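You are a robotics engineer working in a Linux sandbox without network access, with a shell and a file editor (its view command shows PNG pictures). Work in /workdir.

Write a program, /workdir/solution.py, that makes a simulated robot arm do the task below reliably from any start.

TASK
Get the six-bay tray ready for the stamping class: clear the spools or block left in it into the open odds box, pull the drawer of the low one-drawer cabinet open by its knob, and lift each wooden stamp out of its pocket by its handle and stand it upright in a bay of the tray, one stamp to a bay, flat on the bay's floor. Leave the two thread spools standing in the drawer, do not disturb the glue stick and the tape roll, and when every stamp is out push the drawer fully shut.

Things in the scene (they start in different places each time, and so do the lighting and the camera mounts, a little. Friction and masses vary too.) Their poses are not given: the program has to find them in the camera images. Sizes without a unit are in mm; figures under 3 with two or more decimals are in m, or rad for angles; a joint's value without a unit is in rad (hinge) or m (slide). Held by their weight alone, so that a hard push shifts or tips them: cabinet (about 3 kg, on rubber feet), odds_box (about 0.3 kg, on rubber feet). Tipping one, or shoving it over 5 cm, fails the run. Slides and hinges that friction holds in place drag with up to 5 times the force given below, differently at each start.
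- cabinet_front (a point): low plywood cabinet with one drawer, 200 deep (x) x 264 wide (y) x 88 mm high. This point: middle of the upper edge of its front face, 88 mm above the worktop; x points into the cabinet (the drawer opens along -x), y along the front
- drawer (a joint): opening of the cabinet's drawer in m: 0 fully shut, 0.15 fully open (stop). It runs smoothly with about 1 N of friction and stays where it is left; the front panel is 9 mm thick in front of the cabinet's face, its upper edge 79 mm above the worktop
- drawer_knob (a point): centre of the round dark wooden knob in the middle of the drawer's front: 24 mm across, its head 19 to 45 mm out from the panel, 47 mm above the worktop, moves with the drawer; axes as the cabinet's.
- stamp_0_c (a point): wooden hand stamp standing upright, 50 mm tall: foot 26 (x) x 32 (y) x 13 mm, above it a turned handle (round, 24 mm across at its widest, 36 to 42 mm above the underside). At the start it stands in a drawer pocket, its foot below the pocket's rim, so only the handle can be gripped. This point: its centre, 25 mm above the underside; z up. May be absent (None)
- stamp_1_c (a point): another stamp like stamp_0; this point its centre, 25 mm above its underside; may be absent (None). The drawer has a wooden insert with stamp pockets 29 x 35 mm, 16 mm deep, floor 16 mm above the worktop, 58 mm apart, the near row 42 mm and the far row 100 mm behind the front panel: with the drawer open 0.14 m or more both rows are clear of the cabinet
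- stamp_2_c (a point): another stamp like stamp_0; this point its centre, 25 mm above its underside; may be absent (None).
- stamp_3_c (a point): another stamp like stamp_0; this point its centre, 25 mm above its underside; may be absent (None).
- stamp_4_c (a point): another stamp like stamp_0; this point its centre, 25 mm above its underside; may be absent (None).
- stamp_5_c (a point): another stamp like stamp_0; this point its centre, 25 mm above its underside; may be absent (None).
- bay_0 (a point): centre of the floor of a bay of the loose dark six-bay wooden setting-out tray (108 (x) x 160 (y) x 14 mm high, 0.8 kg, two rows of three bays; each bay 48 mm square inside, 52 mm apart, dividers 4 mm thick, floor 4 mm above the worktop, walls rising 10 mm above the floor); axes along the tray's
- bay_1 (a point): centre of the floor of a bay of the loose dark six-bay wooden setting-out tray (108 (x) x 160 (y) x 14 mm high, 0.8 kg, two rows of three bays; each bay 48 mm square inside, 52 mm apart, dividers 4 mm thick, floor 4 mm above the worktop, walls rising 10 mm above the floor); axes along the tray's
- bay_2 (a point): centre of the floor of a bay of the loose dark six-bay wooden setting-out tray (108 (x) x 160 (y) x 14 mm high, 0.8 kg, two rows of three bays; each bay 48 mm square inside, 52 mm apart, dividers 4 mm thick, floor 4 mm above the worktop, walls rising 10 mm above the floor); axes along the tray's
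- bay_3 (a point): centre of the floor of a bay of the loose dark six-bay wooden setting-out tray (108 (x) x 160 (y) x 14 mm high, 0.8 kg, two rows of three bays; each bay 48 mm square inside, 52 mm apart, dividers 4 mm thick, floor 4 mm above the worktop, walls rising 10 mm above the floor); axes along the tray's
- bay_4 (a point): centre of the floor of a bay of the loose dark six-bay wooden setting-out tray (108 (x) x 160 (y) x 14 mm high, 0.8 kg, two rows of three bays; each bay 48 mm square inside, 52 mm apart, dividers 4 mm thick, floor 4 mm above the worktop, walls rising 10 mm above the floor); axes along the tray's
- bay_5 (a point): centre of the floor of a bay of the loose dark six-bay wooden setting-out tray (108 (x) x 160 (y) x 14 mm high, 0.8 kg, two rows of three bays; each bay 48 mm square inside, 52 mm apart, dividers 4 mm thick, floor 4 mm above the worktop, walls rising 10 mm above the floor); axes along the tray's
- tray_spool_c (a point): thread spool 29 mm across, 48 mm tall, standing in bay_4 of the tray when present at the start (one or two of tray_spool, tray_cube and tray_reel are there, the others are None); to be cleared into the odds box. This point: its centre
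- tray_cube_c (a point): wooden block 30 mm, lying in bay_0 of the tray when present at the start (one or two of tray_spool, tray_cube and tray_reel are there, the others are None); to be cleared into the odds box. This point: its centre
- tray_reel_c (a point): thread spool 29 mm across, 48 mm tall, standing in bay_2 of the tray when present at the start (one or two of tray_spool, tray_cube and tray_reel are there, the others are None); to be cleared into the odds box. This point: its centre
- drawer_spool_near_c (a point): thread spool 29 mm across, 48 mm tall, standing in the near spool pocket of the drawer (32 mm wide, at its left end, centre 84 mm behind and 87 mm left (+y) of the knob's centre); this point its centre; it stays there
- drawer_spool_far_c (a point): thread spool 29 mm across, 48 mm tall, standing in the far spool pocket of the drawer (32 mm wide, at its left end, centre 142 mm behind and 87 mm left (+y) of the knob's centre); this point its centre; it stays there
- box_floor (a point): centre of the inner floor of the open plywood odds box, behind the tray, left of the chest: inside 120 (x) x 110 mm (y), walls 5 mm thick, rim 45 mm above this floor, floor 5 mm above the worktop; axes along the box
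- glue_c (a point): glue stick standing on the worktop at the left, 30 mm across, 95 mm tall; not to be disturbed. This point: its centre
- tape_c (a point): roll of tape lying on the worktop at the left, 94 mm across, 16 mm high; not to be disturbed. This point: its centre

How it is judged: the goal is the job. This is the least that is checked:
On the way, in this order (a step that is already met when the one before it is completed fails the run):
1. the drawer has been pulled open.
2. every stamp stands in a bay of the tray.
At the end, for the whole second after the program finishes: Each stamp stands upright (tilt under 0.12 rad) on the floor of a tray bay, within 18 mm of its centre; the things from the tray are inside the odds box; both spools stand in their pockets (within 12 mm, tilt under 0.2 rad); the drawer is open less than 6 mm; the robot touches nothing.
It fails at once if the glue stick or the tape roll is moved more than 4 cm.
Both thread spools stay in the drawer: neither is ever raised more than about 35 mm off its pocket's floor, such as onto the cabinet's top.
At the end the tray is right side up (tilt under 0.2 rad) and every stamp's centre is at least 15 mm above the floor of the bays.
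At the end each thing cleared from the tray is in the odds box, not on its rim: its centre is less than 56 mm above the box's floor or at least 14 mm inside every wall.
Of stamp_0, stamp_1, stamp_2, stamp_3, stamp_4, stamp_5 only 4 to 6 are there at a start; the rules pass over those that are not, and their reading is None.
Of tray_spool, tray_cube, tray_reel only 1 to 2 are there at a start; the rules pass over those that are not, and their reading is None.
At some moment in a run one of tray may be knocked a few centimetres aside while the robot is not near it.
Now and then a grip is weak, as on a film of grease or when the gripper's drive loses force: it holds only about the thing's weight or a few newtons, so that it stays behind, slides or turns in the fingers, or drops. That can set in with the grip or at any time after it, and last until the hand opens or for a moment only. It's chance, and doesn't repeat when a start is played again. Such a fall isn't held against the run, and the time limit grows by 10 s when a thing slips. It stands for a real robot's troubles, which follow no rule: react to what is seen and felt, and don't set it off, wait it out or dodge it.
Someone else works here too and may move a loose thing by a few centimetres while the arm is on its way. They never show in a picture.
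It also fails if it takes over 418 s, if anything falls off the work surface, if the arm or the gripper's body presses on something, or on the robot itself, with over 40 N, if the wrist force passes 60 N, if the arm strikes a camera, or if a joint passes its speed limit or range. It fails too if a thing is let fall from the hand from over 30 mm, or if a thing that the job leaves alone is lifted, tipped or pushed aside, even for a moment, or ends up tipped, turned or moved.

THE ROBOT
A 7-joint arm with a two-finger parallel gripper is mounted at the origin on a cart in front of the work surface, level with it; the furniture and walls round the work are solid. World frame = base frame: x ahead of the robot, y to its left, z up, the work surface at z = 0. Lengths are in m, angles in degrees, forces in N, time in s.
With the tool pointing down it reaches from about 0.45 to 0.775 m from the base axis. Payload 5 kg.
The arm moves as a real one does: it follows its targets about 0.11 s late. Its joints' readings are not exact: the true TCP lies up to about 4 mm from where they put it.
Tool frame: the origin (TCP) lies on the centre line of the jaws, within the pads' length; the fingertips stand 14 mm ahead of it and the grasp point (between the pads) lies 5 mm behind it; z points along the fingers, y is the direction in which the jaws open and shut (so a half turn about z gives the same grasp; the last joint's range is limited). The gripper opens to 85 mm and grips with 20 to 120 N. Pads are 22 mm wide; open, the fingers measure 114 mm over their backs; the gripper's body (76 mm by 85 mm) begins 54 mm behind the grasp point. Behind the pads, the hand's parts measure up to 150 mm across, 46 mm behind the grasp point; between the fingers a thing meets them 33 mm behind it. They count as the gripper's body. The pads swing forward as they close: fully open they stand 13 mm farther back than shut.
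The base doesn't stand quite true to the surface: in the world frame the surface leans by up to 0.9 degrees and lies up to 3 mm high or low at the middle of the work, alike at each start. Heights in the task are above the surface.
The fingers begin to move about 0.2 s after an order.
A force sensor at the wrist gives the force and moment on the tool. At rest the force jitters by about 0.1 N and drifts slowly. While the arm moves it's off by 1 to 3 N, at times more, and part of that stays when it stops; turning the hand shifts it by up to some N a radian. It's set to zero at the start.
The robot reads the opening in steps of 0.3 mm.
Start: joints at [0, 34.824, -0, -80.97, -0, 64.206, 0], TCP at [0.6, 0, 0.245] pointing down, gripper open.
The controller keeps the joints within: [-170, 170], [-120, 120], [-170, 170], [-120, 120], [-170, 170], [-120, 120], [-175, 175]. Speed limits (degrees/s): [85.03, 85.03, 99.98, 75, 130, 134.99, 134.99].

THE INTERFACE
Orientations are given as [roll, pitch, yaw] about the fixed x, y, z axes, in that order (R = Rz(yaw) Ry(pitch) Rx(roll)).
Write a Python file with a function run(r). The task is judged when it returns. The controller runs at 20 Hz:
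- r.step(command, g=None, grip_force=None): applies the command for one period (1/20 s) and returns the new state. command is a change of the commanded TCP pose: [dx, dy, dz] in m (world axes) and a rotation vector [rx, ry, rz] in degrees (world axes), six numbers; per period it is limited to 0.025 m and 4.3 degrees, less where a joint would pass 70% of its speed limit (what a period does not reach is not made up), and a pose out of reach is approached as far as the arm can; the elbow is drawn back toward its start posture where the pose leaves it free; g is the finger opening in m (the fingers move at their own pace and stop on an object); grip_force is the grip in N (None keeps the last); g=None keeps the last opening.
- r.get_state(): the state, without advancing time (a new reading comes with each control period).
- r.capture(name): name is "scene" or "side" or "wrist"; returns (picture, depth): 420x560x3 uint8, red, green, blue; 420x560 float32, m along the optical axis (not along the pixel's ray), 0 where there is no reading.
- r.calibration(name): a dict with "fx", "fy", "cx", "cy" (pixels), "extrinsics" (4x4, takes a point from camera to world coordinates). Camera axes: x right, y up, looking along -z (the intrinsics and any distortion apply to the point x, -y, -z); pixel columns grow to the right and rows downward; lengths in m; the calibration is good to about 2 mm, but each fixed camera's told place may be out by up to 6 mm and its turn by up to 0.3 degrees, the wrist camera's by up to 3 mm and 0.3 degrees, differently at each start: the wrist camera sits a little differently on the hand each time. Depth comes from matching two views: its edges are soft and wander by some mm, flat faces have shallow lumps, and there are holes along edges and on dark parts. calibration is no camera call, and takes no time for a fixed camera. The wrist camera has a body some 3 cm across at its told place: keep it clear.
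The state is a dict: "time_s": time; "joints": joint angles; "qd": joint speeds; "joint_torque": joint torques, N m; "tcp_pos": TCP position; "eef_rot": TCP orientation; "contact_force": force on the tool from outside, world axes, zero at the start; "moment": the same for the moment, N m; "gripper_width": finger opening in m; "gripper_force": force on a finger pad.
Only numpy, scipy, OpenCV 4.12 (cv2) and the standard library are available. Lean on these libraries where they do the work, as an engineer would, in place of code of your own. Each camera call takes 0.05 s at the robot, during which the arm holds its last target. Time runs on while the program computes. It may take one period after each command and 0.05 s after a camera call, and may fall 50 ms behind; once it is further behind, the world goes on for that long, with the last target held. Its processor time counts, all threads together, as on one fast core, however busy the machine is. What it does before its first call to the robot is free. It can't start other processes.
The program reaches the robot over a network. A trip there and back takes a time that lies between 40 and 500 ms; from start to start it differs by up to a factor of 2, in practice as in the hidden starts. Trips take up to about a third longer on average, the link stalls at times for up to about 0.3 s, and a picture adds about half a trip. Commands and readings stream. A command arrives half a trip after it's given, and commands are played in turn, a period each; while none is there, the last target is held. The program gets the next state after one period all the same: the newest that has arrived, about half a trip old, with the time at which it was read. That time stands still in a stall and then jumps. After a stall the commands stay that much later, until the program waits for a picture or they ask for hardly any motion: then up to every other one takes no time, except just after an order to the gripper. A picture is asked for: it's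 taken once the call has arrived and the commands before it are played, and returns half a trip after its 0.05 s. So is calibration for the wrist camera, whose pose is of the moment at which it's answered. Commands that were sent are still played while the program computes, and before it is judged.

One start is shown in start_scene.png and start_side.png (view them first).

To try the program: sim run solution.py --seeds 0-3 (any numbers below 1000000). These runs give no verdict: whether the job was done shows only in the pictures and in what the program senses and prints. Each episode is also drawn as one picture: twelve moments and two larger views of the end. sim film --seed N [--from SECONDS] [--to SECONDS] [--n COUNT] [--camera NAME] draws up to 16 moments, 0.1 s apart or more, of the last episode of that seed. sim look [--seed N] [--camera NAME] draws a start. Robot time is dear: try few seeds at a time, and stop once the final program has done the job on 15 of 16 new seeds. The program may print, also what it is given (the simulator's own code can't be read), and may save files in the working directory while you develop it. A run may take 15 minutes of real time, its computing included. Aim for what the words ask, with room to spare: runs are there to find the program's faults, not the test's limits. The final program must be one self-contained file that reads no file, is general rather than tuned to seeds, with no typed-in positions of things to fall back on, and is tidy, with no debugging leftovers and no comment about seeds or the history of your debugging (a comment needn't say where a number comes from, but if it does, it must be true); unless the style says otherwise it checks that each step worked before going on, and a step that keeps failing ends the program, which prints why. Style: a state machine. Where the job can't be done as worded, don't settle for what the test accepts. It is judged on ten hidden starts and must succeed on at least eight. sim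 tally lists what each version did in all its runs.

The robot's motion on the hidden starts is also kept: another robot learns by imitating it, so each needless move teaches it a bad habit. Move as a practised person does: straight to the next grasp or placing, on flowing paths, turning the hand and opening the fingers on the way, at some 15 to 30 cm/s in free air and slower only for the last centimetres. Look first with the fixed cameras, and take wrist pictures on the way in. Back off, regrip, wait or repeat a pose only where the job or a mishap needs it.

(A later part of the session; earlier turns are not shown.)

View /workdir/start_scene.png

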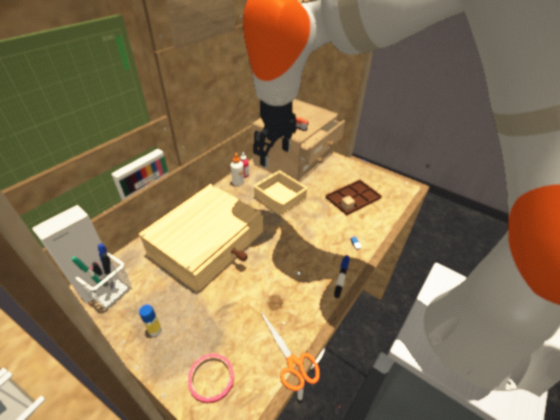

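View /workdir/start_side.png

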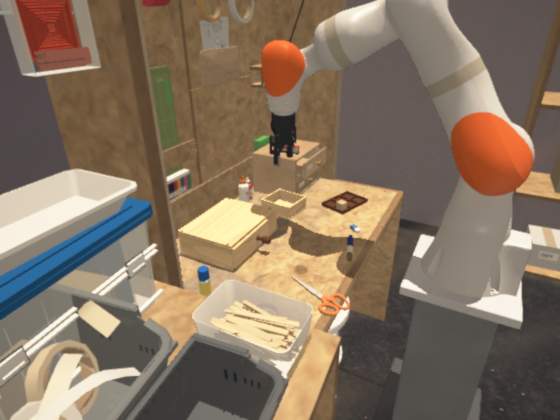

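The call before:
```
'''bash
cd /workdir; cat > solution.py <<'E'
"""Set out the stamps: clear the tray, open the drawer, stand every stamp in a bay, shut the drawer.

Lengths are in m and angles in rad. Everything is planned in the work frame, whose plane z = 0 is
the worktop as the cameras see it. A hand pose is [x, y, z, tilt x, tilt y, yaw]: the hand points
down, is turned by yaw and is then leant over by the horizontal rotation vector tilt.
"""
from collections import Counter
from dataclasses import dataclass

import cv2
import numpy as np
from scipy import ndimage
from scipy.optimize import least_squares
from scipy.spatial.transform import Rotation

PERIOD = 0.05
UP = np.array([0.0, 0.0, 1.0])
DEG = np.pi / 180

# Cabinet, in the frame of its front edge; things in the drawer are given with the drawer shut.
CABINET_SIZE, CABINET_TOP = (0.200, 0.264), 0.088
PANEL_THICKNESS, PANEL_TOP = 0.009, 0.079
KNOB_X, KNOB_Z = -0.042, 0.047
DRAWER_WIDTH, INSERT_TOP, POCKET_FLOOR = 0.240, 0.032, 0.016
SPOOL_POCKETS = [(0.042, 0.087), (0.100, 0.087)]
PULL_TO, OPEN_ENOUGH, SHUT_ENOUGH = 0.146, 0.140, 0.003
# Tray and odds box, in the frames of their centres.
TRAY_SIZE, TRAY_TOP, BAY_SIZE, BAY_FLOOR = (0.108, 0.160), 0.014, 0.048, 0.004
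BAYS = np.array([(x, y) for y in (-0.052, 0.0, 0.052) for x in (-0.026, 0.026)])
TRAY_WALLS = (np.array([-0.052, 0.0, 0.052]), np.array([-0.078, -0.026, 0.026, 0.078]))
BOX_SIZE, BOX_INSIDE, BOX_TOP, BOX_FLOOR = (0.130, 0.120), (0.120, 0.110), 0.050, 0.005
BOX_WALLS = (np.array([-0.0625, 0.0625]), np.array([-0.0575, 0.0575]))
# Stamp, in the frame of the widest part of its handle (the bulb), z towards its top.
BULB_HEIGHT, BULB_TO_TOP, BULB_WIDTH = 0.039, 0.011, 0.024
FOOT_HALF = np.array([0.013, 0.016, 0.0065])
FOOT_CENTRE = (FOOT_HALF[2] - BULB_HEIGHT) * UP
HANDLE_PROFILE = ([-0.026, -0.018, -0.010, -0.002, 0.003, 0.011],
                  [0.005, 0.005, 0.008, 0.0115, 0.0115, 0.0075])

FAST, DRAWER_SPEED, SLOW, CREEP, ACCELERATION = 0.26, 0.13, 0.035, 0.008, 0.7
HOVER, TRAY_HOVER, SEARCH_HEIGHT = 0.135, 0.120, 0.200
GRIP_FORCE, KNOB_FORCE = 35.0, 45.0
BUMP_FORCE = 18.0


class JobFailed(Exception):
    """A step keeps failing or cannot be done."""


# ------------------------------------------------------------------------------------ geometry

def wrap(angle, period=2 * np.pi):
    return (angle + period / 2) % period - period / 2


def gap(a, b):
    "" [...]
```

    knob = front.to_local(points[between(points, KNOB_Z + 0.004, KNOB_Z + 0.017)])
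    knob = knob[(np.abs(knob[:, 0] + 0.032) < 0.012) & (np.abs(knob[:, 1]) < 0.06)]
    if len(knob) < 60:
        return None
    front.xy = front.to_work((0.0, knob[:, 1].mean()))
    face = front_edge(front, points[between(points, CABINET_TOP - 0.0035, CABINET_TOP + 0.005)])
    depth = face[1] if face is not None else front.to_local(cabinet.xy)[0]
    opening = max(depth - PANEL_THICKNESS, 0.0)
    return Frame(front.to_work((opening + PANEL_THICKNESS, 0.0)), front.yaw), opening


def clusters(points, least_area=2e-4, link=0.002):
    """Split points into the groups that hang together when seen from above."""
    grid = Grid(link)
    grid.data[grid.index(points)] = 1
    labels, count = ndimage.label(cv2.dilate(grid.data, np.ones((2, 2))), np.ones((3, 3)))
    areas = np.bincount(labels[grid.data > 0], minlength=count + 1) * link ** 2
    of_point = labels[grid.index(points)]
    return [points[of_point == k] for k in np.flatnonzero(areas > least_area)]


def fit_stamp(points, guesses):
    """Fit the stamp's shape to the points; returns its pose and the share of points on it."""
    sample = thinned(points, 250)
    fits = []
    for guess in guesses:
        def moved(x):
            return Stamp(guess.bulb + x[:3], Rotation.from_rotvec(x[3:] / 0.02) * guess.rotation)

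        result = least_squares(lambda x: np.r_[moved(x).distance(sample), 0.2 * x], np.zeros(6),
                               loss="cauchy", f_scale=0.0015, x_scale=0.005, ftol=1e-3, max_nfev=15)
        fits.append((result.cost, moved(result.x)))
    stamp = min(fits, key=lambda fit: fit[0])[1]
    return stamp, np.mean(np.abs(stamp.distance(sample)) < 0.002)


def standing_stamp(points, yaws):
    """The upright stamp whose flat top is the highest part of the points, or None."""
    peak = points[np.argsort(points[:, 2])[-10]]
    near = points[gap(points, peak) < 0.022]
    top = near[near[:, 2] > peak[2] - 0.004]
    bulb = np.r_[top[:, :2].mean(0), np.median(top[:, 2]) - BULB_TO_TOP]
    if not 0.006 < np.percentile(gap(top, bulb), 95) < 0.012:
        return None
    stamp, share = fit_stamp(points[gap(points, bulb) < 0.021], [Stamp(bulb, turn(yaw)) for yaw in yaws(bulb)])
    return stamp if share > 0.8 and stamp.tilt < 12 * DEG else None


def fallen_stamp(points):
    """The stamp in any attitude that best explains the points, or None."""
    middle = np.r_[points[:, :2].mean(0), np.percentile(points[:, 2], 90) - 0.012]
    peak = points[np.argsort(points[:, 2])[-10]]
    spread = np.linalg.eigh(np.cov(points[:, :2].T))[1][:, 1]
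    guesses = []
    for heading in np.arctan2(spread[1], spread[0]) + np.array([0.0, np.pi]):
        for roll in (0.0, np.pi / 2):
            for tilt in (80 * DEG, 120 * DEG):
                rotation = Rotation.from_euler("ZYZ", [heading, tilt, roll])
                guesses.append(Stamp(middle + 0.016 * rotation.apply(UP), rotation))
            guesses.append(Stamp(peak - 0.012 * UP, Rotation.from_euler("ZYZ", [heading, 30 * DEG, roll])))
    stamp, share = fit_stamp(points, guesses)
    return stamp if share > 0.6 else None


def find_stamps(points, yaws):
    """All stamps among loose points; yaws(position) gives the headings to try for a standing one."""
    stamps, groups = [], clusters(points, link=0.004)
    while groups:
        group = groups.pop()
        if len(group) < 60 or group[:, 2].max() < 0.021:
            continue
        stamp = standing_stamp(group, yaws) or fallen_stamp(group)
        if stamp is not None and all(np.linalg.norm(stamp.bulb - s.bulb) > 0.018 for s in stamps):
            stamps.append(stamp)
            groups += clusters(group[stamp.distance(group) > 0.005], link=0.004)
    return stamps


@dataclass
class Odd:
    """A spool or block: its outline from above, its height and the points seen on it."""
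    frame: Frame
    size: np.ndarray
    top: float
    is_round: bool
    points: np.ndarray


def find_odds(points):
    odds = []
    for group in clusters(points):
        top = np.percentile(group[:, 2], 90)
        outline = (group[group[:, 2] > top - 0.008, :2] * 1000).astype(np.float32)
        centre, size, angle = cv2.minAreaRect(outline)
        if 0.024 < top < 0.09 and 18 < min(size) and max(size) < 60:
            is_round = 2 * cv2.minEnclosingCircle(outline)[1] < 1.17 * np.mean(size)
            odds.append(Odd(Frame(np.array(centre) / 1000, angle * DEG), np.array(size) / 1000, top, is_round, group))
    return odds


# ------------------------------------------------------------------------------- state machine

class Job:
    """Each state is a method that returns the next state, or None when the job is done."""

    def __init__(self, robot):
        self.arm = Arm(robot)
        self.scene, self.wrist = Camera(robot, "scene"), Camera(robot, "wrist")
        self.wrist.mount_on(*self.arm.measured())
        self.setbacks = Counter()
        self.clutter = HeightMap()              # everything that the job leaves alone
        self.cabinet = self.tray = self.box = None
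        self.drawer = 0.0                       # the drawer's opening
        self.points = self.in_hand = None       # last wrist picture: surroundings, and between the fingers
        self.odd_spots = []                     # where things to clear are, or may be
        self.unseen_bays = set(range(len(BAYS)))
        self.boxed = []                         # where things lie in the box, in its frame
        self.stamp_count = 0
        self.waiting = []                       # stamps that do not stand in a bay yet
        self.filled = set()                     # bays in which a stamp stands
        self.target = None                      # the odd or stamp being handled
        self.held = None                        # pose of the held stamp in the tool frame
        self.hang = 0.0                         # how far the held odd reaches below the TCP
        self.grip_width = 0.0
        self.lost_at = None

    def run(self):
        state = self.survey
        while state is not None:
            state = state()

    def setback(self, what, allowed=3):
        self.setbacks[what] += 1
        print(f"{self.arm.state['time_s']:.1f} s: {what}")
        if self.setbacks[what] > allowed:
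            raise JobFailed(f"{what} ({self.setbacks[what]} times)")

    # What is known of the scene.

    def furniture(self):
        """Heights of everything but the stamps and the odds."""
        heights = HeightMap()
        heights.draw(self.tray, (0, 0), TRAY_SIZE, TRAY_TOP)
        for bay in BAYS:
            heights.draw(self.tray, bay, (BAY_SIZE - 0.001,) * 2, BAY_FLOOR)
        heights.draw(self.box, (0, 0), BOX_SIZE, BOX_TOP)
        heights.draw(self.box, (0, 0), BOX_INSIDE, BOX_FLOOR)
        drawer = Frame(self.cabinet.to_work((-self.drawer, 0)), self.cabinet.yaw)
        heights.draw(drawer, (0.09, 0), (0.18, DRAWER_WIDTH), INSERT_TOP)
        for pocket in SPOOL_POCKETS:
            heights.draw(drawer, pocket, (0.031, 0.031), POCKET_FLOOR + 0.048)
        heights.draw(drawer, (-0.032, 0), (0.046, 0.024), KNOB_Z + 0.012)
        heights.draw(drawer, (-PANEL_THICKNESS / 2, 0), (PANEL_THICKNESS, CABINET_SIZE[1]), PANEL_TOP)
        heights.draw(self.cabinet, (CABINET_SIZE[0] / 2, 0), CABINET_SIZE, CABINET_TOP)
        np.maximum(heights.data, self.clutter.data, out=heights.data)
        return heights

    def loose(self, points, margin=0.006):
        """The points that the furniture does not account for."""
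        above = points[:, 2] - self.furniture().widened(margin).at(points)
        return points[(above > margin) & (points[:, 2] < 0.125)]

    def knob_pose(self, opening, z=KNOB_Z):
        return upright(self.cabinet.to_work((KNOB_X - opening, 0)), z, self.cabinet.yaw)

    def in_drawer(self, position):
        x, y = self.cabinet.to_local(position)
        return -self.drawer < x < 0 and abs(y) < DRAWER_WIDTH / 2

    def bay_of(self, stamp):
        """The bay on whose floor the stamp stands, or None."""
        off = gap(self.tray.to_work(BAYS), stamp.bulb)
        return int(off.argmin()) if off.min() < 0.016 and stamp.stands_on(BAY_FLOOR) else None

    def sees_floor(self, xy, floor):
        near = self.points[gap(self.points, xy) < 0.008]
        return len(near) > 40 and np.percentile(near[:, 2], 95) < floor + 0.004

    # Looking.

    def look_from_afar(self):
        """Points and colours from the fixed camera, without the robot."""
        self.scene.capture()
        self.arm.refresh()
        return self.scene_cloud()

    def scene_cloud(self):
        points, colours = in_workspace(*self.scene.cloud(*self.arm.to_work(self.scene.position, self.scene.rotation)))
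        hand = self.arm.pose
        robot = (gap(points, hand) < 0.12) & (points[:, 2] > hand[2] - 0.06) | (points[:, 2] > 0.30)
        return points[~robot], colours[~robot]

    def wrist_cloud(self):
        """Split the last wrist picture into surroundings, with colours, and what is between the fingers."""
        tool, colours = self.wrist.cloud(self.wrist.position, self.wrist.rotation, stride=2)
        x, y, z = np.abs(tool[:, 0]), np.abs(tool[:, 1]), tool[:, 2]
        tip = fingertip_reach(self.arm.width)
        fingers = (x < 0.022) & (y > self.arm.width / 2 - 0.002) & (y < 0.085) & (z < tip + 0.004) | (z < -0.028)
        close_by = ~fingers & (x < 0.045) & (y < 0.022) & (z < 0.05)
        position, rotation = self.arm.to_work(*self.arm.measured())
        points = position + tool @ rotation.as_matrix().T
        around = ~fingers & ~close_by
        return *in_workspace(points[around], colours[around]), points[close_by]

    def snapshot(self, settle=0):
        self.arm.hold(settle)
        self.wrist.capture()
        self.arm.refresh()
        return self.wrist_cloud()

    def look(self):
        """Take a wrist picture; update the worktop's height here, and the tray and box if in view."""
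        points, colours, in_hand = self.snapshot(settle=2)
        above = points[::7, 2] - self.furniture().at(points[::7])
        above = above[np.abs(above) < 0.008]
        shift = np.median(above) * UP if len(above) > 200 else np.zeros(3)
        self.arm.origin = self.arm.origin + self.arm.level.apply(shift)
        self.points, self.in_hand = points - shift, in_hand - shift
        hand = self.arm.pose
        if gap(hand, self.tray.xy) < hand[2] + 0.04:
            tray = find_tray(self.points, colours, self.tray)
            if tray is None and gap(hand, self.tray.xy) < 0.07:
                self.setback("the tray is not where it was")
                tray = find_tray(*self.look_from_afar())
            self.move_tray(tray or self.tray)
        if gap(hand, self.box.xy) < hand[2] + 0.04:
            self.box = find_box(self.points, self.box) or self.box

    def move_tray(self, tray):
        if gap(tray.xy, self.tray.xy) > 0.015:
            print(f"{self.arm.state['time_s']:.1f} s: the tray has moved {1000 * gap(tray.xy, self.tray.xy):.0f} mm")
        self.tray = tray

    def look_at_drawer_front(self):
        while True:
            self.look()
            found = find_drawer_front(self.cabinet, self.points)
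            if found is not None:
                self.cabinet, self.drawer = found
                return
            self.setback("the drawer's knob is not to be seen")

    def note_stamps(self):
        """Update the filled bays and the waiting stamps from the last picture; returns those seen waiting."""
        def yaws(bulb):
            if self.in_drawer(bulb) and bulb[2] < INSERT_TOP + BULB_HEIGHT - 0.008:
                return [self.cabinet.yaw]
            if self.bay_of(Stamp(bulb, turn(0.0))) is not None:
                return [self.tray.yaw]
            return np.arange(4) * np.pi / 4

        stamps = find_stamps(self.loose(self.points[~self.box.covers(self.points, BOX_SIZE)]), yaws)
        astray = [s for s in stamps if self.bay_of(s) is None]
        bays = self.tray.to_work(BAYS)
        self.filled = {k for k in self.filled if not self.sees_floor(bays[k], BAY_FLOOR)
                       and all(gap(s.bulb + s.rotation.apply(FOOT_CENTRE), bays[k]) > 0.02 for s in astray)}
        self.filled |= {self.bay_of(s) for s in stamps} - {None}
        hidden = [s for s in self.waiting if all(gap(s.bulb, other.bulb) > 0.025 for other in stamps)
                  and not self.sees_floor(s.bulb, s.bulb[2] - 0.012)]
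        self.waiting = astray + hidden
        return astray

    # Moving.

    def travel(self, goal, opening=None, carrying=False, clear=0.0):
        """Rise, cross and arrive over the goal in one sweep; returns False if the load is lost."""
        here = self.arm.pose
        hand, obstacles = hand_points(0.06), self.clutter.widened(0.014)
        lifted = at_height(here, max(here[2], min(goal[2], HOVER), clear))
        corners = [lifted, goal]
        for detour in (0.03, 0.06, 0.09, 0.12):
            legs = np.vstack([np.linspace(a, b, 8)[1:-1] for a, b in zip(corners, corners[1:])])
            if all(obstacles.headroom(pose, hand) > 0.01 for pose in legs):
                break
            middle = (lifted + goal) / 2
            middle[:2] *= 1 - detour / np.linalg.norm(middle[:2])
            corners = [lifted, middle, goal]
        leaning = max(np.linalg.norm(here[3:5]), np.linalg.norm(goal[3:5])) > 15 * DEG
        return self.arm.move(*corners, speed=0.7 * FAST if leaning else FAST,
                             start=SLOW if lifted[2] > here[2] + 0.02 else FAST,
                             opening=opening, opening_above=lifted[2] - 0.03,
                             stop_if=self.load_lost if carrying else None)

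    def descend(self, goal, opening=None, carrying=False):
        """Come down on the goal from above; returns False after a bump or if the load is lost."""
        here, bumped = self.arm.pose, self.arm.bump_guard()
        aside = np.linalg.norm(((goal - here) * POSE_SCALE)[[0, 1, 3, 4, 5]])
        over = at_height(goal, here[2] - (0.02 if aside < 0.015 else 0.005))
        if self.arm.move(over, goal, speed=0.18, end=SLOW, opening=opening,
                         stop_if=lambda: bumped() or carrying and self.load_lost()):
            return True
        if bumped():
            self.arm.move(at_height(self.arm.pose, here[2]))
            self.setback("the hand bumped into something")
        return False

    def grip(self, force, least_width):
        """Close the fingers; returns whether they hold something."""
        self.arm.close(force)
        self.grip_width, self.lost_at = self.arm.width, None
        return self.grip_width > least_width

    def load_lost(self):
        if self.lost_at is None and self.arm.width < 0.3 * self.grip_width:
            self.lost_at = self.arm.measured_pose
        return self.lost_at is not None

    def search_poses(self):
        """Poses from which to look for a lost thing, the likeliest first."""
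        def over(xy):
            reach = np.linalg.norm(xy[:2])
            return upright(xy[:2] * np.clip(reach, 0.45, 0.70) / reach, SEARCH_HEIGHT, 0.0)

        if self.lost_at is not None:
            yield over(self.lost_at)
        points = self.loose(self.look_from_afar()[0], margin=0.012)
        points = points[~self.tray.covers(points, TRAY_SIZE) & ~self.box.covers(points, BOX_SIZE)]
        for group in sorted(clusters(points, link=0.006), key=len, reverse=True)[:4]:
            if not self.in_drawer(group.mean(0)):
                yield over(group.mean(0))
        drawer = self.cabinet.to_work((-self.drawer / 2, 0))
        for xy in (self.tray.xy, (self.tray.xy + drawer) / 2, drawer):
            yield over(xy)

    # States: the first look.

    def survey(self):
        arm = self.arm
        self.scene.capture()
        self.wrist.capture()
        self.wrist.align_with_fingers()
        far, near = worktop_plane(self.scene_cloud()[0]), worktop_plane(self.wrist_cloud()[0])
        below = np.r_[arm.pose[:2], 1.0]
        arm.level = Rotation.from_rotvec(lean_of(np.r_[-near[:2], 1.0]))
        arm.origin = near[2] * UP
        # Both cameras see the same worktop, which corrects the fixed camera's told height and lean.
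        pivot, correction = np.r_[below[:2], far @ below], Rotation.from_rotvec(lean_of(np.r_[(far - near)[:2], 1.0]))
        self.scene.position = pivot + correction.apply(self.scene.position - pivot) + (near - far) @ below * UP
        self.scene.rotation = correction * self.scene.rotation

        points, colours = self.scene_cloud()
        self.cabinet, self.tray, self.box = find_cabinet(points), find_tray(points, colours), find_box(points)
        for name in ("cabinet", "tray", "box"):
            if getattr(self, name) is None:
                raise JobFailed(f"the {name} is not to be seen")
        body = Frame(self.cabinet.to_work((0.07, 0)), self.cabinet.yaw)
        known = (body.covers(points, (0.26, CABINET_SIZE[1]), 0.025) | self.tray.covers(points, TRAY_SIZE, 0.04)
                 | self.box.covers(points, BOX_SIZE, 0.025)) & (points[:, 2] < CABINET_TOP + 0.015)
        self.clutter.add_points(points[~known & (points[:, 2] > 0.006)])

        raised = points[between(points, TRAY_TOP + 0.008, 0.07)]
        bays = self.tray.to_work(BAYS)
        counts = np.array([np.sum(gap(raised, bay) < 0.02) for bay in bays])
        self.odd_spots = sorted(bays[counts >= 0.4 * counts.max()], key=lambda xy: xy[0])
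        return self.find_odd

    # States: clearing the tray.

    def note_odds(self):
        """Update the spots still to be cleared from the last picture; returns the odds seen outside the box."""
        odds = find_odds(self.loose(self.points[~self.box.covers(self.points, BOX_INSIDE)]))
        bays = self.tray.to_work(BAYS)
        self.unseen_bays = {k for k in self.unseen_bays if np.sum(gap(self.points, bays[k]) < 0.014) < 60}
        return odds

    def choose_odd(self, odds):
        odds = sorted(odds, key=lambda odd: gap(odd.frame.xy, self.arm.pose))
        self.target = odds[0]
        self.odd_spots = [odd.frame.xy for odd in odds[1:]] + [
            xy for xy in self.odd_spots
            if np.sum(gap(self.points, xy) < 0.014) < 60 and all(gap(xy, odd.frame.xy) > 0.03 for odd in odds)]
        return self.grip_odd

    def next_odd(self):
        if not self.odd_spots and self.unseen_bays and len(self.boxed) < 2:
            self.odd_spots = [self.tray.to_work(BAYS[self.unseen_bays.pop()])]
        return self.find_odd if self.odd_spots else self.open_drawer

    def find_odd(self):
        self.travel(upright(self.odd_spots.pop(0), HOVER, wrap(self.tray.yaw, np.pi / 2)), opening=0.05)
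        self.look()
        odds = self.note_odds()
        if odds:
            return self.choose_odd(odds)
        return self.next_odd() if self.boxed or self.odd_spots else self.search_odd

    def grip_odd(self):
        odd, yaw = self.target, self.arm.pose[5]
        heights = self.furniture()
        ground = np.percentile(heights.at(odd.points), 20)
        others = self.loose(self.points)
        heights.add_points(others[~odd.frame.covers(others, odd.size, 0.008)])
        if odd.is_round:
            choices = [(yaw + k * 15 * DEG, odd.size.max()) for k in sorted(range(-6, 7), key=abs)]
        else:
            choices = [(yaw + wrap(odd.frame.yaw + k * np.pi / 2 - yaw), odd.size[1 - k % 2]) for k in range(4)]
            choices.sort(key=lambda choice: (choice[1] > 0.04, abs(choice[0] - yaw)))
        for room, rise in ((0.020, 0.0), (0.010, 0.0), (0.010, 0.005)):
            for heading, width in choices:
                opening = max(width, 0.03) + room
                pose = heights.first_free([upright(odd.frame.xy, max(odd.top - 0.014, ground + 0.027 if ground > 0.002
                                                                     else 0.017) + rise, heading)], opening)
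                if pose is None:
                    continue
                self.hang = pose[2] - ground
                if self.descend(pose, opening) and self.grip(GRIP_FORCE, 0.02):
                    return self.box_odd
                self.setback("a thing from the tray was not gripped")
                self.arm.open(opening)
                self.odd_spots.insert(0, odd.frame.xy)
                return self.find_odd
        self.setback("no room for the fingers round a thing from the tray", allowed=1)
        self.odd_spots.insert(0, odd.frame.xy)
        return self.find_odd

    def box_pose(self, contents):
        """Where to set the held odd down in the box: clear of the walls and of the contents."""
        heights = self.furniture().add_points(contents)
        room = heights.widened(0.028 if self.target.size.max() > 0.04 else 0.024)
        spots = [(x, y) for x in (-0.026, 0.026, 0.0) for y in (0.0, 0.01, -0.01, 0.02, -0.02)]
        spots = [xy for xy in self.box.to_work(spots) if room.at(xy) < BOX_FLOOR + 0.003]
        yaw = self.arm.pose[5]
        yaws = sorted(self.box.yaw + np.arange(-1, 2) * np.pi / 2, key=lambda a: abs(a - yaw))
        poses = [upright(xy, BOX_FLOOR + self.hang + rise, a) for rise in (0.002, 0.012) for a in yaws for xy in spots]
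        pose = heights.widened(0.004).first_free(poses, self.grip_width + 0.014)
        if pose is None:
            raise JobFailed("no room to set a thing down in the odds box")
        return pose

    def box_odd(self):
        remembered = [np.r_[self.box.to_work(xy), 0.0] + block((-0.014, -0.014, 0.05), (0.014, 0.014, 0.05), 0.002)
                      for xy in self.boxed]
        pose = self.box_pose(np.vstack([np.empty((0, 3)), *remembered]))
        if self.travel(at_height(pose, TRAY_HOVER), carrying=True):
            self.look()
            contents = self.loose(self.points[self.box.covers(self.points, BOX_INSIDE, -0.004)])
            pose = self.box_pose(np.vstack([np.empty((0, 3)), *clusters(contents)]))
            if self.descend(pose, carrying=True):
                self.arm.open(self.grip_width + 0.014)
                left = self.snapshot()[2]
                if np.sum(between(left, 0.02, 0.06) & self.box.covers(left, BOX_INSIDE, -0.004)) > 100:
                    self.boxed.append(self.box.to_local(pose))
                    return self.next_odd()
                self.lost_at = pose
            elif not self.load_lost():
                return self.box_odd
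        self.setback("a thing from the tray slipped out of the fingers", allowed=4)
        return self.search_odd

    def search_odd(self):
        for pose in self.search_poses():
            self.travel(pose, opening=0.07)
            self.look()
            odds = self.note_odds()
            if any(all(gap(odd.frame.xy, xy) > 0.02 for xy in self.odd_spots) for odd in odds):
                self.odd_spots = sorted([odd.frame.xy for odd in odds] + [
                    xy for xy in self.odd_spots if all(gap(odd.frame.xy, xy) > 0.02 for odd in odds)],
                    key=lambda xy: gap(xy, pose))
                return self.find_odd
            for group in clusters(self.loose(self.points[self.box.covers(self.points, BOX_INSIDE, -0.004)]), 4e-4):
                where = self.box.to_local(group.mean(0))
                if all(gap(where, xy) > 0.012 for xy in self.boxed):
                    self.boxed.append(where)
                    return self.next_odd()
        raise JobFailed("a thing from the tray is nowhere to be seen")

    # States: the drawer.

    def take_knob(self):
        """From over the knob, grip it; returns whether that worked."""
        if self.descend(self.knob_pose(self.drawer)) and self.grip(KNOB_FORCE, 0.018):
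            return True
        self.setback("the knob was not gripped")
        self.arm.open(0.045)
        return False

    def slide_drawer(self, opening, end, force_limit):
        """Move the gripped knob towards the given opening, and let go of it."""
        arm, blocked = self.arm, self.arm.bump_guard(force_limit)

        def slipped():
            if arm.width > self.grip_width - 0.004:
                self.drawer = KNOB_X - self.cabinet.to_local(arm.measured_pose)[0]
                return False
            return True

        if arm.move(self.knob_pose(opening), speed=DRAWER_SPEED, start=SLOW, end=end,
                    stop_if=lambda: slipped() or blocked()):
            self.drawer = max(opening, 0.0)
        elif not slipped():
            arm.move(self.knob_pose(self.drawer))
        arm.open(0.045)

    def open_drawer(self):
        self.travel(self.knob_pose(self.drawer, HOVER), opening=0.045)
        self.look_at_drawer_front()
        if self.drawer > OPEN_ENOUGH:
            return self.count_stamps
        if self.take_knob():
            self.slide_drawer(PULL_TO, SLOW, 28.0)
            if self.drawer > OPEN_ENOUGH:
                return self.count_stamps
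            self.setback("the drawer did not come all the way open", allowed=4)
        return self.open_drawer

    def count_stamps(self):
        self.travel(upright(self.cabinet.to_work((0.042 - self.drawer, -0.029)), HOVER, self.cabinet.yaw),
                    opening=0.04)
        self.look()
        panel = self.cabinet.to_local(self.points[between(self.points, PANEL_TOP - 0.002, PANEL_TOP + 0.003)])
        panel = panel[(panel[:, 0] < -0.005) & (np.abs(panel[:, 1]) < DRAWER_WIDTH / 2)]
        if len(panel) > 100:
            self.drawer = -np.median(panel[:, 0]) - PANEL_THICKNESS / 2
        if self.drawer < OPEN_ENOUGH - 0.002:
            self.setback("the drawer did not come all the way open", allowed=4)
            return self.open_drawer
        seen = self.note_stamps()
        self.stamp_count = len(seen)
        if not 4 <= self.stamp_count <= len(BAYS):
            self.setback("the stamps in the drawer are not all to be seen")
            return self.count_stamps
        self.target = min(seen, key=lambda s: gap(s.bulb, self.arm.pose))
        return self.grip_stamp

    def shut_drawer(self):
        self.travel(self.knob_pose(self.drawer, HOVER), opening=0.045)
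        self.look_at_drawer_front()
        if self.take_knob():
            self.slide_drawer(-0.0005, CREEP, 22.0)
        return self.check_shut

    def check_shut(self):
        self.travel(self.knob_pose(self.drawer, HOVER))
        self.look_at_drawer_front()
        if self.drawer > SHUT_ENOUGH:
            self.setback("the drawer did not go fully shut", allowed=4)
            return self.shut_drawer
        tray = find_tray(*self.look_from_afar())
        return self.check_tray if tray is not None and gap(tray.xy, self.tray.xy) > 0.025 else None

    # States: the stamps.

    def next_stamp(self):
        return self.find_stamp if self.waiting else self.check_tray

    def find_stamp(self):
        stamp = min(self.waiting, key=lambda s: (s.stands_on(POCKET_FLOOR), gap(s.bulb, self.tray.xy)))
        yaw = self.cabinet.yaw if self.in_drawer(stamp.bulb) else np.clip(self.arm.pose[5], -np.pi / 2, np.pi / 2)
        self.travel(upright(stamp.bulb, max(HOVER, stamp.bulb[2] + 0.075), yaw), opening=0.04)
        self.look()
        self.waiting = [s for s in self.waiting if s is not stamp]
        seen = [s for s in self.note_stamps() if gap(s.bulb, stamp.bulb) < 0.05]
        if not seen:
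            self.setback("a stamp is not where it was")
            return self.next_stamp()
        self.target = min(seen, key=lambda s: gap(s.bulb, stamp.bulb))
        return self.grip_stamp

    def stamp_grasps(self, stamp):
        """Hand poses for gripping the stamp, with the width between the pads, best first."""
        yaw, lean = self.arm.pose[5], lean_of(stamp.axis)

        def grasp(point, tilt, heading, depth):
            pose = np.r_[point, tilt[:2], wrap(heading)]
            rotation = rotation_of(pose)
            # A leaning pad grips with its lower corner, which keeps it off the ground.
            low_side = -0.007 * rotation.apply([1.0, 0.0, 0.0])[2] * (depth > 0)
            pose[:3] -= rotation.apply([low_side, 0.0, depth])
            return pose

        def nearest(angles):
            return sorted(wrap(np.asarray(angles)), key=lambda a: abs(a - yaw))

        if stamp.tilt < 40 * DEG:
            tilt = lean * (stamp.tilt > 7 * DEG)
            for step in (180, 90, 15):
                for heading in nearest(stamp.yaw + np.arange(0, 360, step) * DEG):
                    yield grasp(stamp.bulb, tilt, heading, -0.001), BULB_WIDTH
        to_foot = np.arctan2(-stamp.axis[1], -stamp.axis[0])
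        for angle in np.minimum(np.array([45, 37, 30, 15, 0]) * DEG, stamp.tilt):
            for heading in nearest([to_foot, to_foot + np.pi]):
                for depth in (0.001, 0.004, 0.007):
                    yield grasp(stamp.bulb, lean * angle / max(stamp.tilt, 1e-6), heading, depth), BULB_WIDTH
        if stamp.tilt > 60 * DEG:
            for depth in (0.004, 0.009):
                for heading in nearest([to_foot, to_foot + np.pi]):
                    yield grasp(stamp.bulb + stamp.rotation.apply(FOOT_CENTRE), 0 * lean, heading, depth), 0.032
                for heading in nearest([to_foot + np.pi / 2, to_foot - np.pi / 2]):
                    yield grasp(stamp.bulb - 0.014 * stamp.axis, 0 * lean, heading, depth), 0.050

    def grip_stamp(self):
        stamp = self.target
        others = self.loose(self.points)
        heights = self.furniture()
        for group in clusters(others[stamp.distance(others) > 0.005], 5e-5):
            heights.add_points(group)
        choices = ((pose, width + room) for pose, width in self.stamp_grasps(stamp) for room in (0.016, 0.008))
        pose, opening = next((c for c in choices if heights.first_free([c[0]], c[1]) is not None), (None, None))
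        if pose is None:
            neighbours = [s for s in self.waiting if s is not stamp and gap(s.bulb, stamp.bulb) < 0.09]
            self.setback("no room for the fingers round a stamp", allowed=5)
            if not neighbours:
                return self.find_stamp
            self.target = min(neighbours, key=lambda s: gap(s.bulb, stamp.bulb))
            return self.grip_stamp
        if not (self.descend(pose, opening) and self.grip(GRIP_FORCE, 0.015)):
            self.setback("a stamp was not gripped", allowed=4)
            self.arm.open(opening)
            return self.find_stamp
        self.waiting = [s for s in self.waiting if s is not stamp]
        self.held = stamp.seen_from(pose)
        return self.carry_stamp()

    def carry_stamp(self):
        """The state that suits the way the stamp sits in the hand."""
        askew = np.linalg.norm(lean_of(-self.held.axis))
        return self.set_stamp if askew < 25 * DEG else self.right_stamp

    def measure_held(self):
        """Fit the stamp between the fingers in the last picture; returns it in the work frame, or None."""
        hand = self.arm.measured_pose
        rotation = rotation_of(hand)
        points = self.in_hand[self.in_hand[:, 2] > self.furniture().widened(0.004).at(self.in_hand) + 0.004]
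        if len(points) < 80:
            return None
        for swings in ([0], [-60, -30, 30, 60]):
            stamp, share = fit_stamp(points, [
                Stamp(hand[:3] + rotation.apply(self.held.bulb),
                      rotation * Rotation.from_rotvec([0, swing * DEG, 0]) * self.held.rotation) for swing in swings])
            if share > 0.85:
                break
        return stamp if share > 0.6 else None

    def bay_pose(self, obstacles):
        """The next bay to fill and the hand pose that stands the held stamp in it."""
        heights = self.furniture().add_points(obstacles)
        for k in self.filled:
            heights.draw(self.tray, BAYS[k], (BULB_WIDTH, BULB_WIDTH), BAY_FLOOR + BULB_HEIGHT + BULB_TO_TOP)
        bays, taken = self.tray.to_work(BAYS), heights.widened(0.018)
        free = sorted((k for k in range(len(BAYS)) if taken.at(bays[k]) < TRAY_TOP + 0.002),
                      key=lambda k: gap(bays[k], self.knob_pose(self.drawer)))
        # Use the bays nearest the drawer, and of those the farthest first, so no stamp passes over another.
        needed = max(self.stamp_count - len(self.filled), 1)
        yaw = self.arm.pose[5]
        for k in free[:needed][::-1] + free[needed:]:
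            bulb = np.r_[bays[k], BAY_FLOOR + BULB_HEIGHT + 0.0005]
            poses = [hand_pose_for(self.held, Stamp(bulb, turn(self.tray.yaw + q * np.pi / 2))) for q in range(4)]
            pose = heights.first_free(sorted(poses, key=lambda p: abs(p[5] - yaw / 2)), BULB_WIDTH + 0.012)
            if pose is not None:
                return pose
        return None

    def set_stamp(self):
        pose = self.bay_pose(np.empty((0, 3)))
        if pose is None:
            raise JobFailed("no bay can be reached")
        if not self.travel(at_height(pose, TRAY_HOVER), carrying=True,
                           clear=HOVER if self.in_drawer(self.arm.pose) else 0.0):
            return self.stamp_lost
        self.look()
        stamp = self.measure_held()
        if stamp is None:
            if self.load_lost():
                return self.stamp_lost
            self.setback("the stamp in the hand is not to be made out")
            return self.set_stamp
        self.held = stamp.seen_from(self.arm.measured_pose)
        self.note_stamps()
        pose = self.bay_pose(np.vstack([np.empty((0, 3)), *clusters(self.loose(self.points), 5e-5)]))
        if pose is None or self.carry_stamp() == self.right_stamp:
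            return self.right_stamp
        if not self.descend(pose, carrying=True):
            return self.stamp_lost if self.load_lost() else self.set_stamp
        return self.release_stamp

    def release_stamp(self):
        self.arm.open(self.grip_width + 0.014)
        self.in_hand = self.snapshot()[2]
        stamp = self.measure_held()
        if stamp is None:
            self.lost_at = self.arm.pose
            return self.stamp_lost
        if self.bay_of(stamp) is None:
            self.setback("a stamp has to be gripped again", allowed=8)
            self.waiting.append(stamp)
        else:
            self.filled.add(self.bay_of(stamp))
        return self.next_stamp()

    def right_stamp(self):
        """Put a stamp that is held askew on free worktop: on its foot if the hand can lean that far,
        or else on its side, pointing so that a leaning hand can take it."""
        heights = self.furniture()
        heights.draw(self.tray, (0, 0), TRAY_SIZE, BAY_FLOOR + BULB_HEIGHT + BULB_TO_TOP)
        for stamp in self.waiting:
            heights.draw(Frame(stamp.bulb[:2], 0.0), (0, 0), (0.05, 0.05), stamp.bulb[2] + 0.02)
        heights = heights.widened(0.006)
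        room = heights.widened(0.044)
        middle = (self.tray.xy + self.cabinet.to_work((-self.drawer / 2, -0.06))) / 2
        spots = middle + block((-0.1, -0.1, 0), (0.1, 0.1, 0), 0.02)[:, :2]
        spots = sorted(spots[room.at(spots) < 0.002], key=lambda xy: gap(xy, middle))[:12]
        askew, yaw = np.linalg.norm(lean_of(-self.held.axis)), self.arm.pose[5]
        corners = FOOT_CENTRE + FOOT_HALF * block((-1, -1, -1), (1, 1, 1), 2)
        outline = self.held.bulb + self.held.rotation.apply(corners)

        def poses():
            for heading in sorted(np.arange(-120, 121, 15) * DEG, key=lambda a: abs(a - yaw)):
                pose = upright((0, 0), 0, heading)
                axis = rotation_of(pose).apply(self.held.axis)
                if askew < 66 * DEG:
                    short = np.clip(askew - 42 * DEG, 0, 14 * DEG)
                    pose[3:5] = -lean_of(axis)[:2] * (1 - short / max(askew, 1e-6))
                elif not 0.0 < axis[:2] @ middle / np.linalg.norm(middle) < 0.6:
                    continue
                rotation = rotation_of(pose)
                bulb = rotation.apply(self.held.bulb)
                lowest = min(rotation.apply(outline)[:, 2].min(), bulb[2] - BULB_WIDTH / 2)
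                for xy in spots:
                    yield np.r_[xy - bulb[:2], 0.002 - lowest, pose[3:]]

        pose = heights.first_free(poses(), self.grip_width + 0.014)
        if pose is None:
            raise JobFailed("no room on the worktop to stand a stamp up")
        if not self.travel(at_height(pose, TRAY_HOVER), carrying=True, clear=HOVER):
            return self.stamp_lost
        if not self.descend(pose, carrying=True):
            return self.stamp_lost if self.load_lost() else self.right_stamp
        return self.release_stamp

    def stamp_lost(self):
        self.setback("a stamp slipped out of the fingers", allowed=6)
        return self.search_stamp

    def search_stamp(self):
        for pose in self.search_poses():
            self.travel(pose, opening=0.07)
            self.look()
            self.note_stamps()
            if len(self.filled) + len(self.waiting) >= self.stamp_count:
                return self.next_stamp()
        self.setback("a stamp is nowhere to be seen", allowed=1)
        return self.next_stamp()

    def check_tray(self):
        """On the way to the knob, see that every stamp stands in a bay."""
        yaw = np.clip(self.arm.pose[5], -30 * DEG, 30 * DEG)
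        self.travel(upright(Frame(self.tray.xy, yaw).to_work((-0.015, 0)), HOVER + 0.02, yaw), opening=0.045)
        self.look()
        self.filled.clear()
        self.note_stamps()
        if self.waiting:
            self.setback("a stamp does not stand in a bay", allowed=4)
            return self.find_stamp
        if len(self.filled) < self.stamp_count:
            self.setback("a stamp is missing from the tray")
            self.lost_at = None
            return self.search_stamp
        return self.shut_drawer if self.drawer > SHUT_ENOUGH else None


def run(r):
    job = Job(r)
    try:
        job.run()
    except JobFailed as reason:
        print(f"Stopped: {reason}.")
    else:
        print(f"Done: {len(job.boxed)} in the odds box, {len(job.filled)} of {job.stamp_count} stamps in bays, "
              f"drawer open {1000 * job.drawer:.1f} mm.")
E
cat > harness.py <<'E'

# ---- development harness
import pickle, time as _t, traceback
np.set_printoptions(precision=1,suppress=True,linewidth=170)
HOOK=globals().get('HOOK')
def run(r):
    log=[];states=[]
    class R:
        def __getattr__(s,n): return getattr(r,n)
        def capture(s,n):
            im,d=r.capture(n);st=r.get_state();log.append((n,im,d,st,cur[0]));return im,d
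        def step(s,c,g=None,f=None):
            if HOOK and jb: c,g,f=HOOK(jb[0],cur[0],c,g,f)
            st=r.step(c,g,f);states.append((cur[0],st));return st
    cur=['init'];jb=[];job=Job(R());jb.append(job);state=job.survey
    tag='%04d'%(int(abs(job.scene.position[0])*1e7)%10000);job.tag=int(tag);print('TAG',tag)
    snaps=[]
    ol=job.look
    def look():
        ol();snaps.append((cur[0],len(log)-1,{k:(dict(v.__dict__) if isinstance(v,Frame) else v) for k,v in job.__dict__.items() if k in('tray','box','cabinet','drawer')},job.points.astype('f4'),job.in_hand.astype('f4'),job.arm.measured_pose))
        e=np.linalg.norm(job.arm.measured()[0]-job.arm.target[0])*1000
        if e>.6:print('    unsettled %.1f'%e)
    job.look=look
    try:
        while state:
            cur[0]=n=state.__name__;i=len(states);c0=_t.process_time();state=state()
            F=max([np.linalg.norm(s['contact_force']) for _,s in states[i:]]+[0])
            x=''
            if n in('find_stamp','count_stamps') and job.target is not None and hasattr(job.target,'bulb'): x='tgt %s tilt %.0f waiting %s dr %.1f'%(job.target.bulb*1000,job.target.tilt/DEG,[int(s.tilt/DEG) for s in job.waiting],job.drawer*1000)
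            if n=='set_stamp': x='held %s ax %s'%(job.held.bulb*1000,job.held.axis[:2]/DEG)
            if n in('release_stamp','check_tray','search_stamp'): x='%s w%d'%(job.filled,len(job.waiting))
            if n=='find_odd' and job.target: x='%s %.0f %s spots %d unseen %s'%(job.target.size*1000,job.target.top*1000,job.target.is_round,len(job.odd_spots),job.unseen_bays)
            if 'drawer' in n or 'shut' in n: x='cab %s %.2f dr %.1f'%(job.cabinet.xy*1000,job.cabinet.yaw/DEG,job.drawer*1000)
            print('%.1f %s F%.0f w%.1f %s %s'%(job.arm.state['time_s'],n,F,job.arm.width*1000,np.round(job.arm.pose*[1e3,1e3,1e3,57.3,57.3,57.3]).astype(int).tolist(),x))
            if globals().get('STOP') and STOP(job,n):break
        print('DONE',len(job.boxed),len(job.filled),job.stamp_count)
    except Exception: print(traceback.format_exc()[-900:])
    pickle.dump((log,states,snaps,job.clutter.data),open('/workdir/data/r_%s.pkl'%tag,'wb'))
E
cat > off.py <<'E'
from solution import *
import pickle,glob,time
np.set_printoptions(precision=1,suppress=True,linewidth=170)
class F:
    def __init__(s,D):s.D=D
    def get_state(s):return s.D['state']
    def calibration(s,n):return s.D[n][2]
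    def capture(s,n):return s.D[n][:2]
    def step(s,*a):return s.D['state']
def fr(f):return f and np.r_[f.xy*1000,f.yaw/DEG]
for f in sorted(glob.glob('data/p_*')):
    j=Job(F(pickle.load(open(f,'rb'))));t=time.process_time();j.survey();print(fr(j.cabinet),fr(j.tray),fr(j.box),len(j.odd_spots),j.wrist.position*1000,round(time.process_time()-t,2))
cv2.imwrite('a.png',cv2.resize(cv2.applyColorMap(np.clip(np.sqrt(j.furniture().data[::-1,::-1]/.2)*255,0,255).astype('u1'),cv2.COLORMAP_TURBO),None,fx=2,fy=2,interpolation=0))
for f in sorted(glob.glob('data/e_*')):
    log,_=pickle.load(open(f,'rb'));D={'scene':log[0][1:4],'wrist':log[1][1:4],'state':log[1][4]}
    j=Job(F(D));j.survey();print(fr(j.cabinet),fr(j.tray))
    for tag,im,d,c,s in log[2:]:
        if tag[0]=='s' or tag in('gripped','g','dr05'):continue
        D['wrist']=(im,d,c);D['state']=s;t=time.process_time();j.look();t1=time.process_time()-t
        if 'tray' in tag:print(tag,fr(j.tray),[(fr(o.frame),o.size*1000,round(o.top*1000),o.is_round) for o in j.note_odds()],j.unseen_bays)
        if tag in('knob','knob10','open'):j.look_at_drawer_front();print(tag,fr(j.cabinet),j.drawer)
        if tag[:2]=='dr':print(tag,[np.r_[j.cabinet.to_local(q.bulb)*1000,q.bulb[2]*1000,q.tilt/DEG] for q in j.note_stamps()])
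        if tag in('lift','held'):
            j.held=Stamp(np.zeros(3),POINTING_DOWN);q=j.measure_held().seen_from(j.arm.measured_pose);print(tag,q.bulb*1000,(q.rotation*POINTING_DOWN).as_rotvec()/DEG,fr(j.tray))
        print('      t %.3f %.3f'%(t1,time.process_time()-t))
E
python3 off.py
```

View /workdir/a.png

```text
[635.9 224.1  12. ] [ 445. -305.   -6.] [ 660. -110.    3.] 2 [  74.1    8.  -128.5] 1.27
[610.4 191.8   0. ] [ 450. -270.  -21.] [645. -80.  -6.] 2 [  75.4    5.7 -130.1] 0.92
[603.6 169.7   6. ] [ 435. -305.  -15.] [ 665. -110.    0.] 2 [  72.6    5.9 -127.5] 0.91
[629.2 185.2  -3. ] [ 455. -255.   12.] [645. -70.  -9.] 1 [  74.6    4.9 -128.2] 1.17
[649.7 230.7   0. ] [ 430. -310.  -21.] [640. -65.  -6.] 1 [  71.     5.4 -130.5] 0.95
[656.8 213.6  -3. ] [ 455. -315.  -15.] [665. -90.   0.] 1 [  73.     6.1 -132.2] 1.02
[635.7 186.7   3. ] [ 475. -280.   -9.] [ 665. -100.    9.] 2 [  73.     5.1 -126.8] 0.89
[630.1 240.3   0. ] [ 430. -255.   12.] [655. -85.  -6.] 1 [  72.8    6.8 -127.7] 1.04
[635.4 224.1  12. ] [ 445. -305.   -3.]
tray18 [ 437.4 -310.4   -4. ] [(array([ 406.8, -362.8,   14.7]), array([27. , 27.3]), 52, np.True_), (array([ 417.2, -256. ,   87.3]), array([29.7, 29. ]), 34, np.False_)] set()
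      t 0.146 0.170
tray12 [ 437.8 -310.4   -4. ] [(array([ 422. , -256.7,   82. ]), array([28.8, 20.4]), 34, np.False_)] set()
      t 0.138 0.153
tray09 [ 437.9 -310.3   -4. ] [] set()
      t 0.139 0.149
tray14 [ 437.5 -310.3   -3.9] [(array([ 407.8, -364.4,   22.8]), array([28.6, 23.4]), 52, np.True_), (array([ 418.3, -256.3,   86.9]), array([28.6, 29. ]), 34, np.False_)] set()
      t 0.134 0.146
knob [629.8 224.1  10.8] 0.0
      t 0.022 0.068
13.1 s: the drawer's knob is not to be seen
13.1 s: the drawer's knob is not to be seen
13.1 s: the drawer's knob is not to be seen
13.1 s: the drawer's knob is not to be seen
Traceback (most recent call last):
  File "/workdir/off.py", line 21, in <module>
    if tag in('knob','knob10','open'):j.look_at_drawer_front();print(tag,fr(j.cabinet),j.drawer)
                                      ~~~~~~~~~~~~~~~~~~~~~~^^
  File "/workdir/solution.py", line 796, in look_at_drawer_front
    self.setback("the drawer's knob is not to be seen")
    ~~~~~~~~~~~~^^^^^^^^^^^^^^^^^^^^^^^^^^^^^^^^^^^^^^^
  File "/workdir/solution.py", line 691, in setback
    raise JobFailed(f"{what} ({self.setbacks[what]} times)")
solution.JobFailed: the drawer's knob is not to be seen (4 times)
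```

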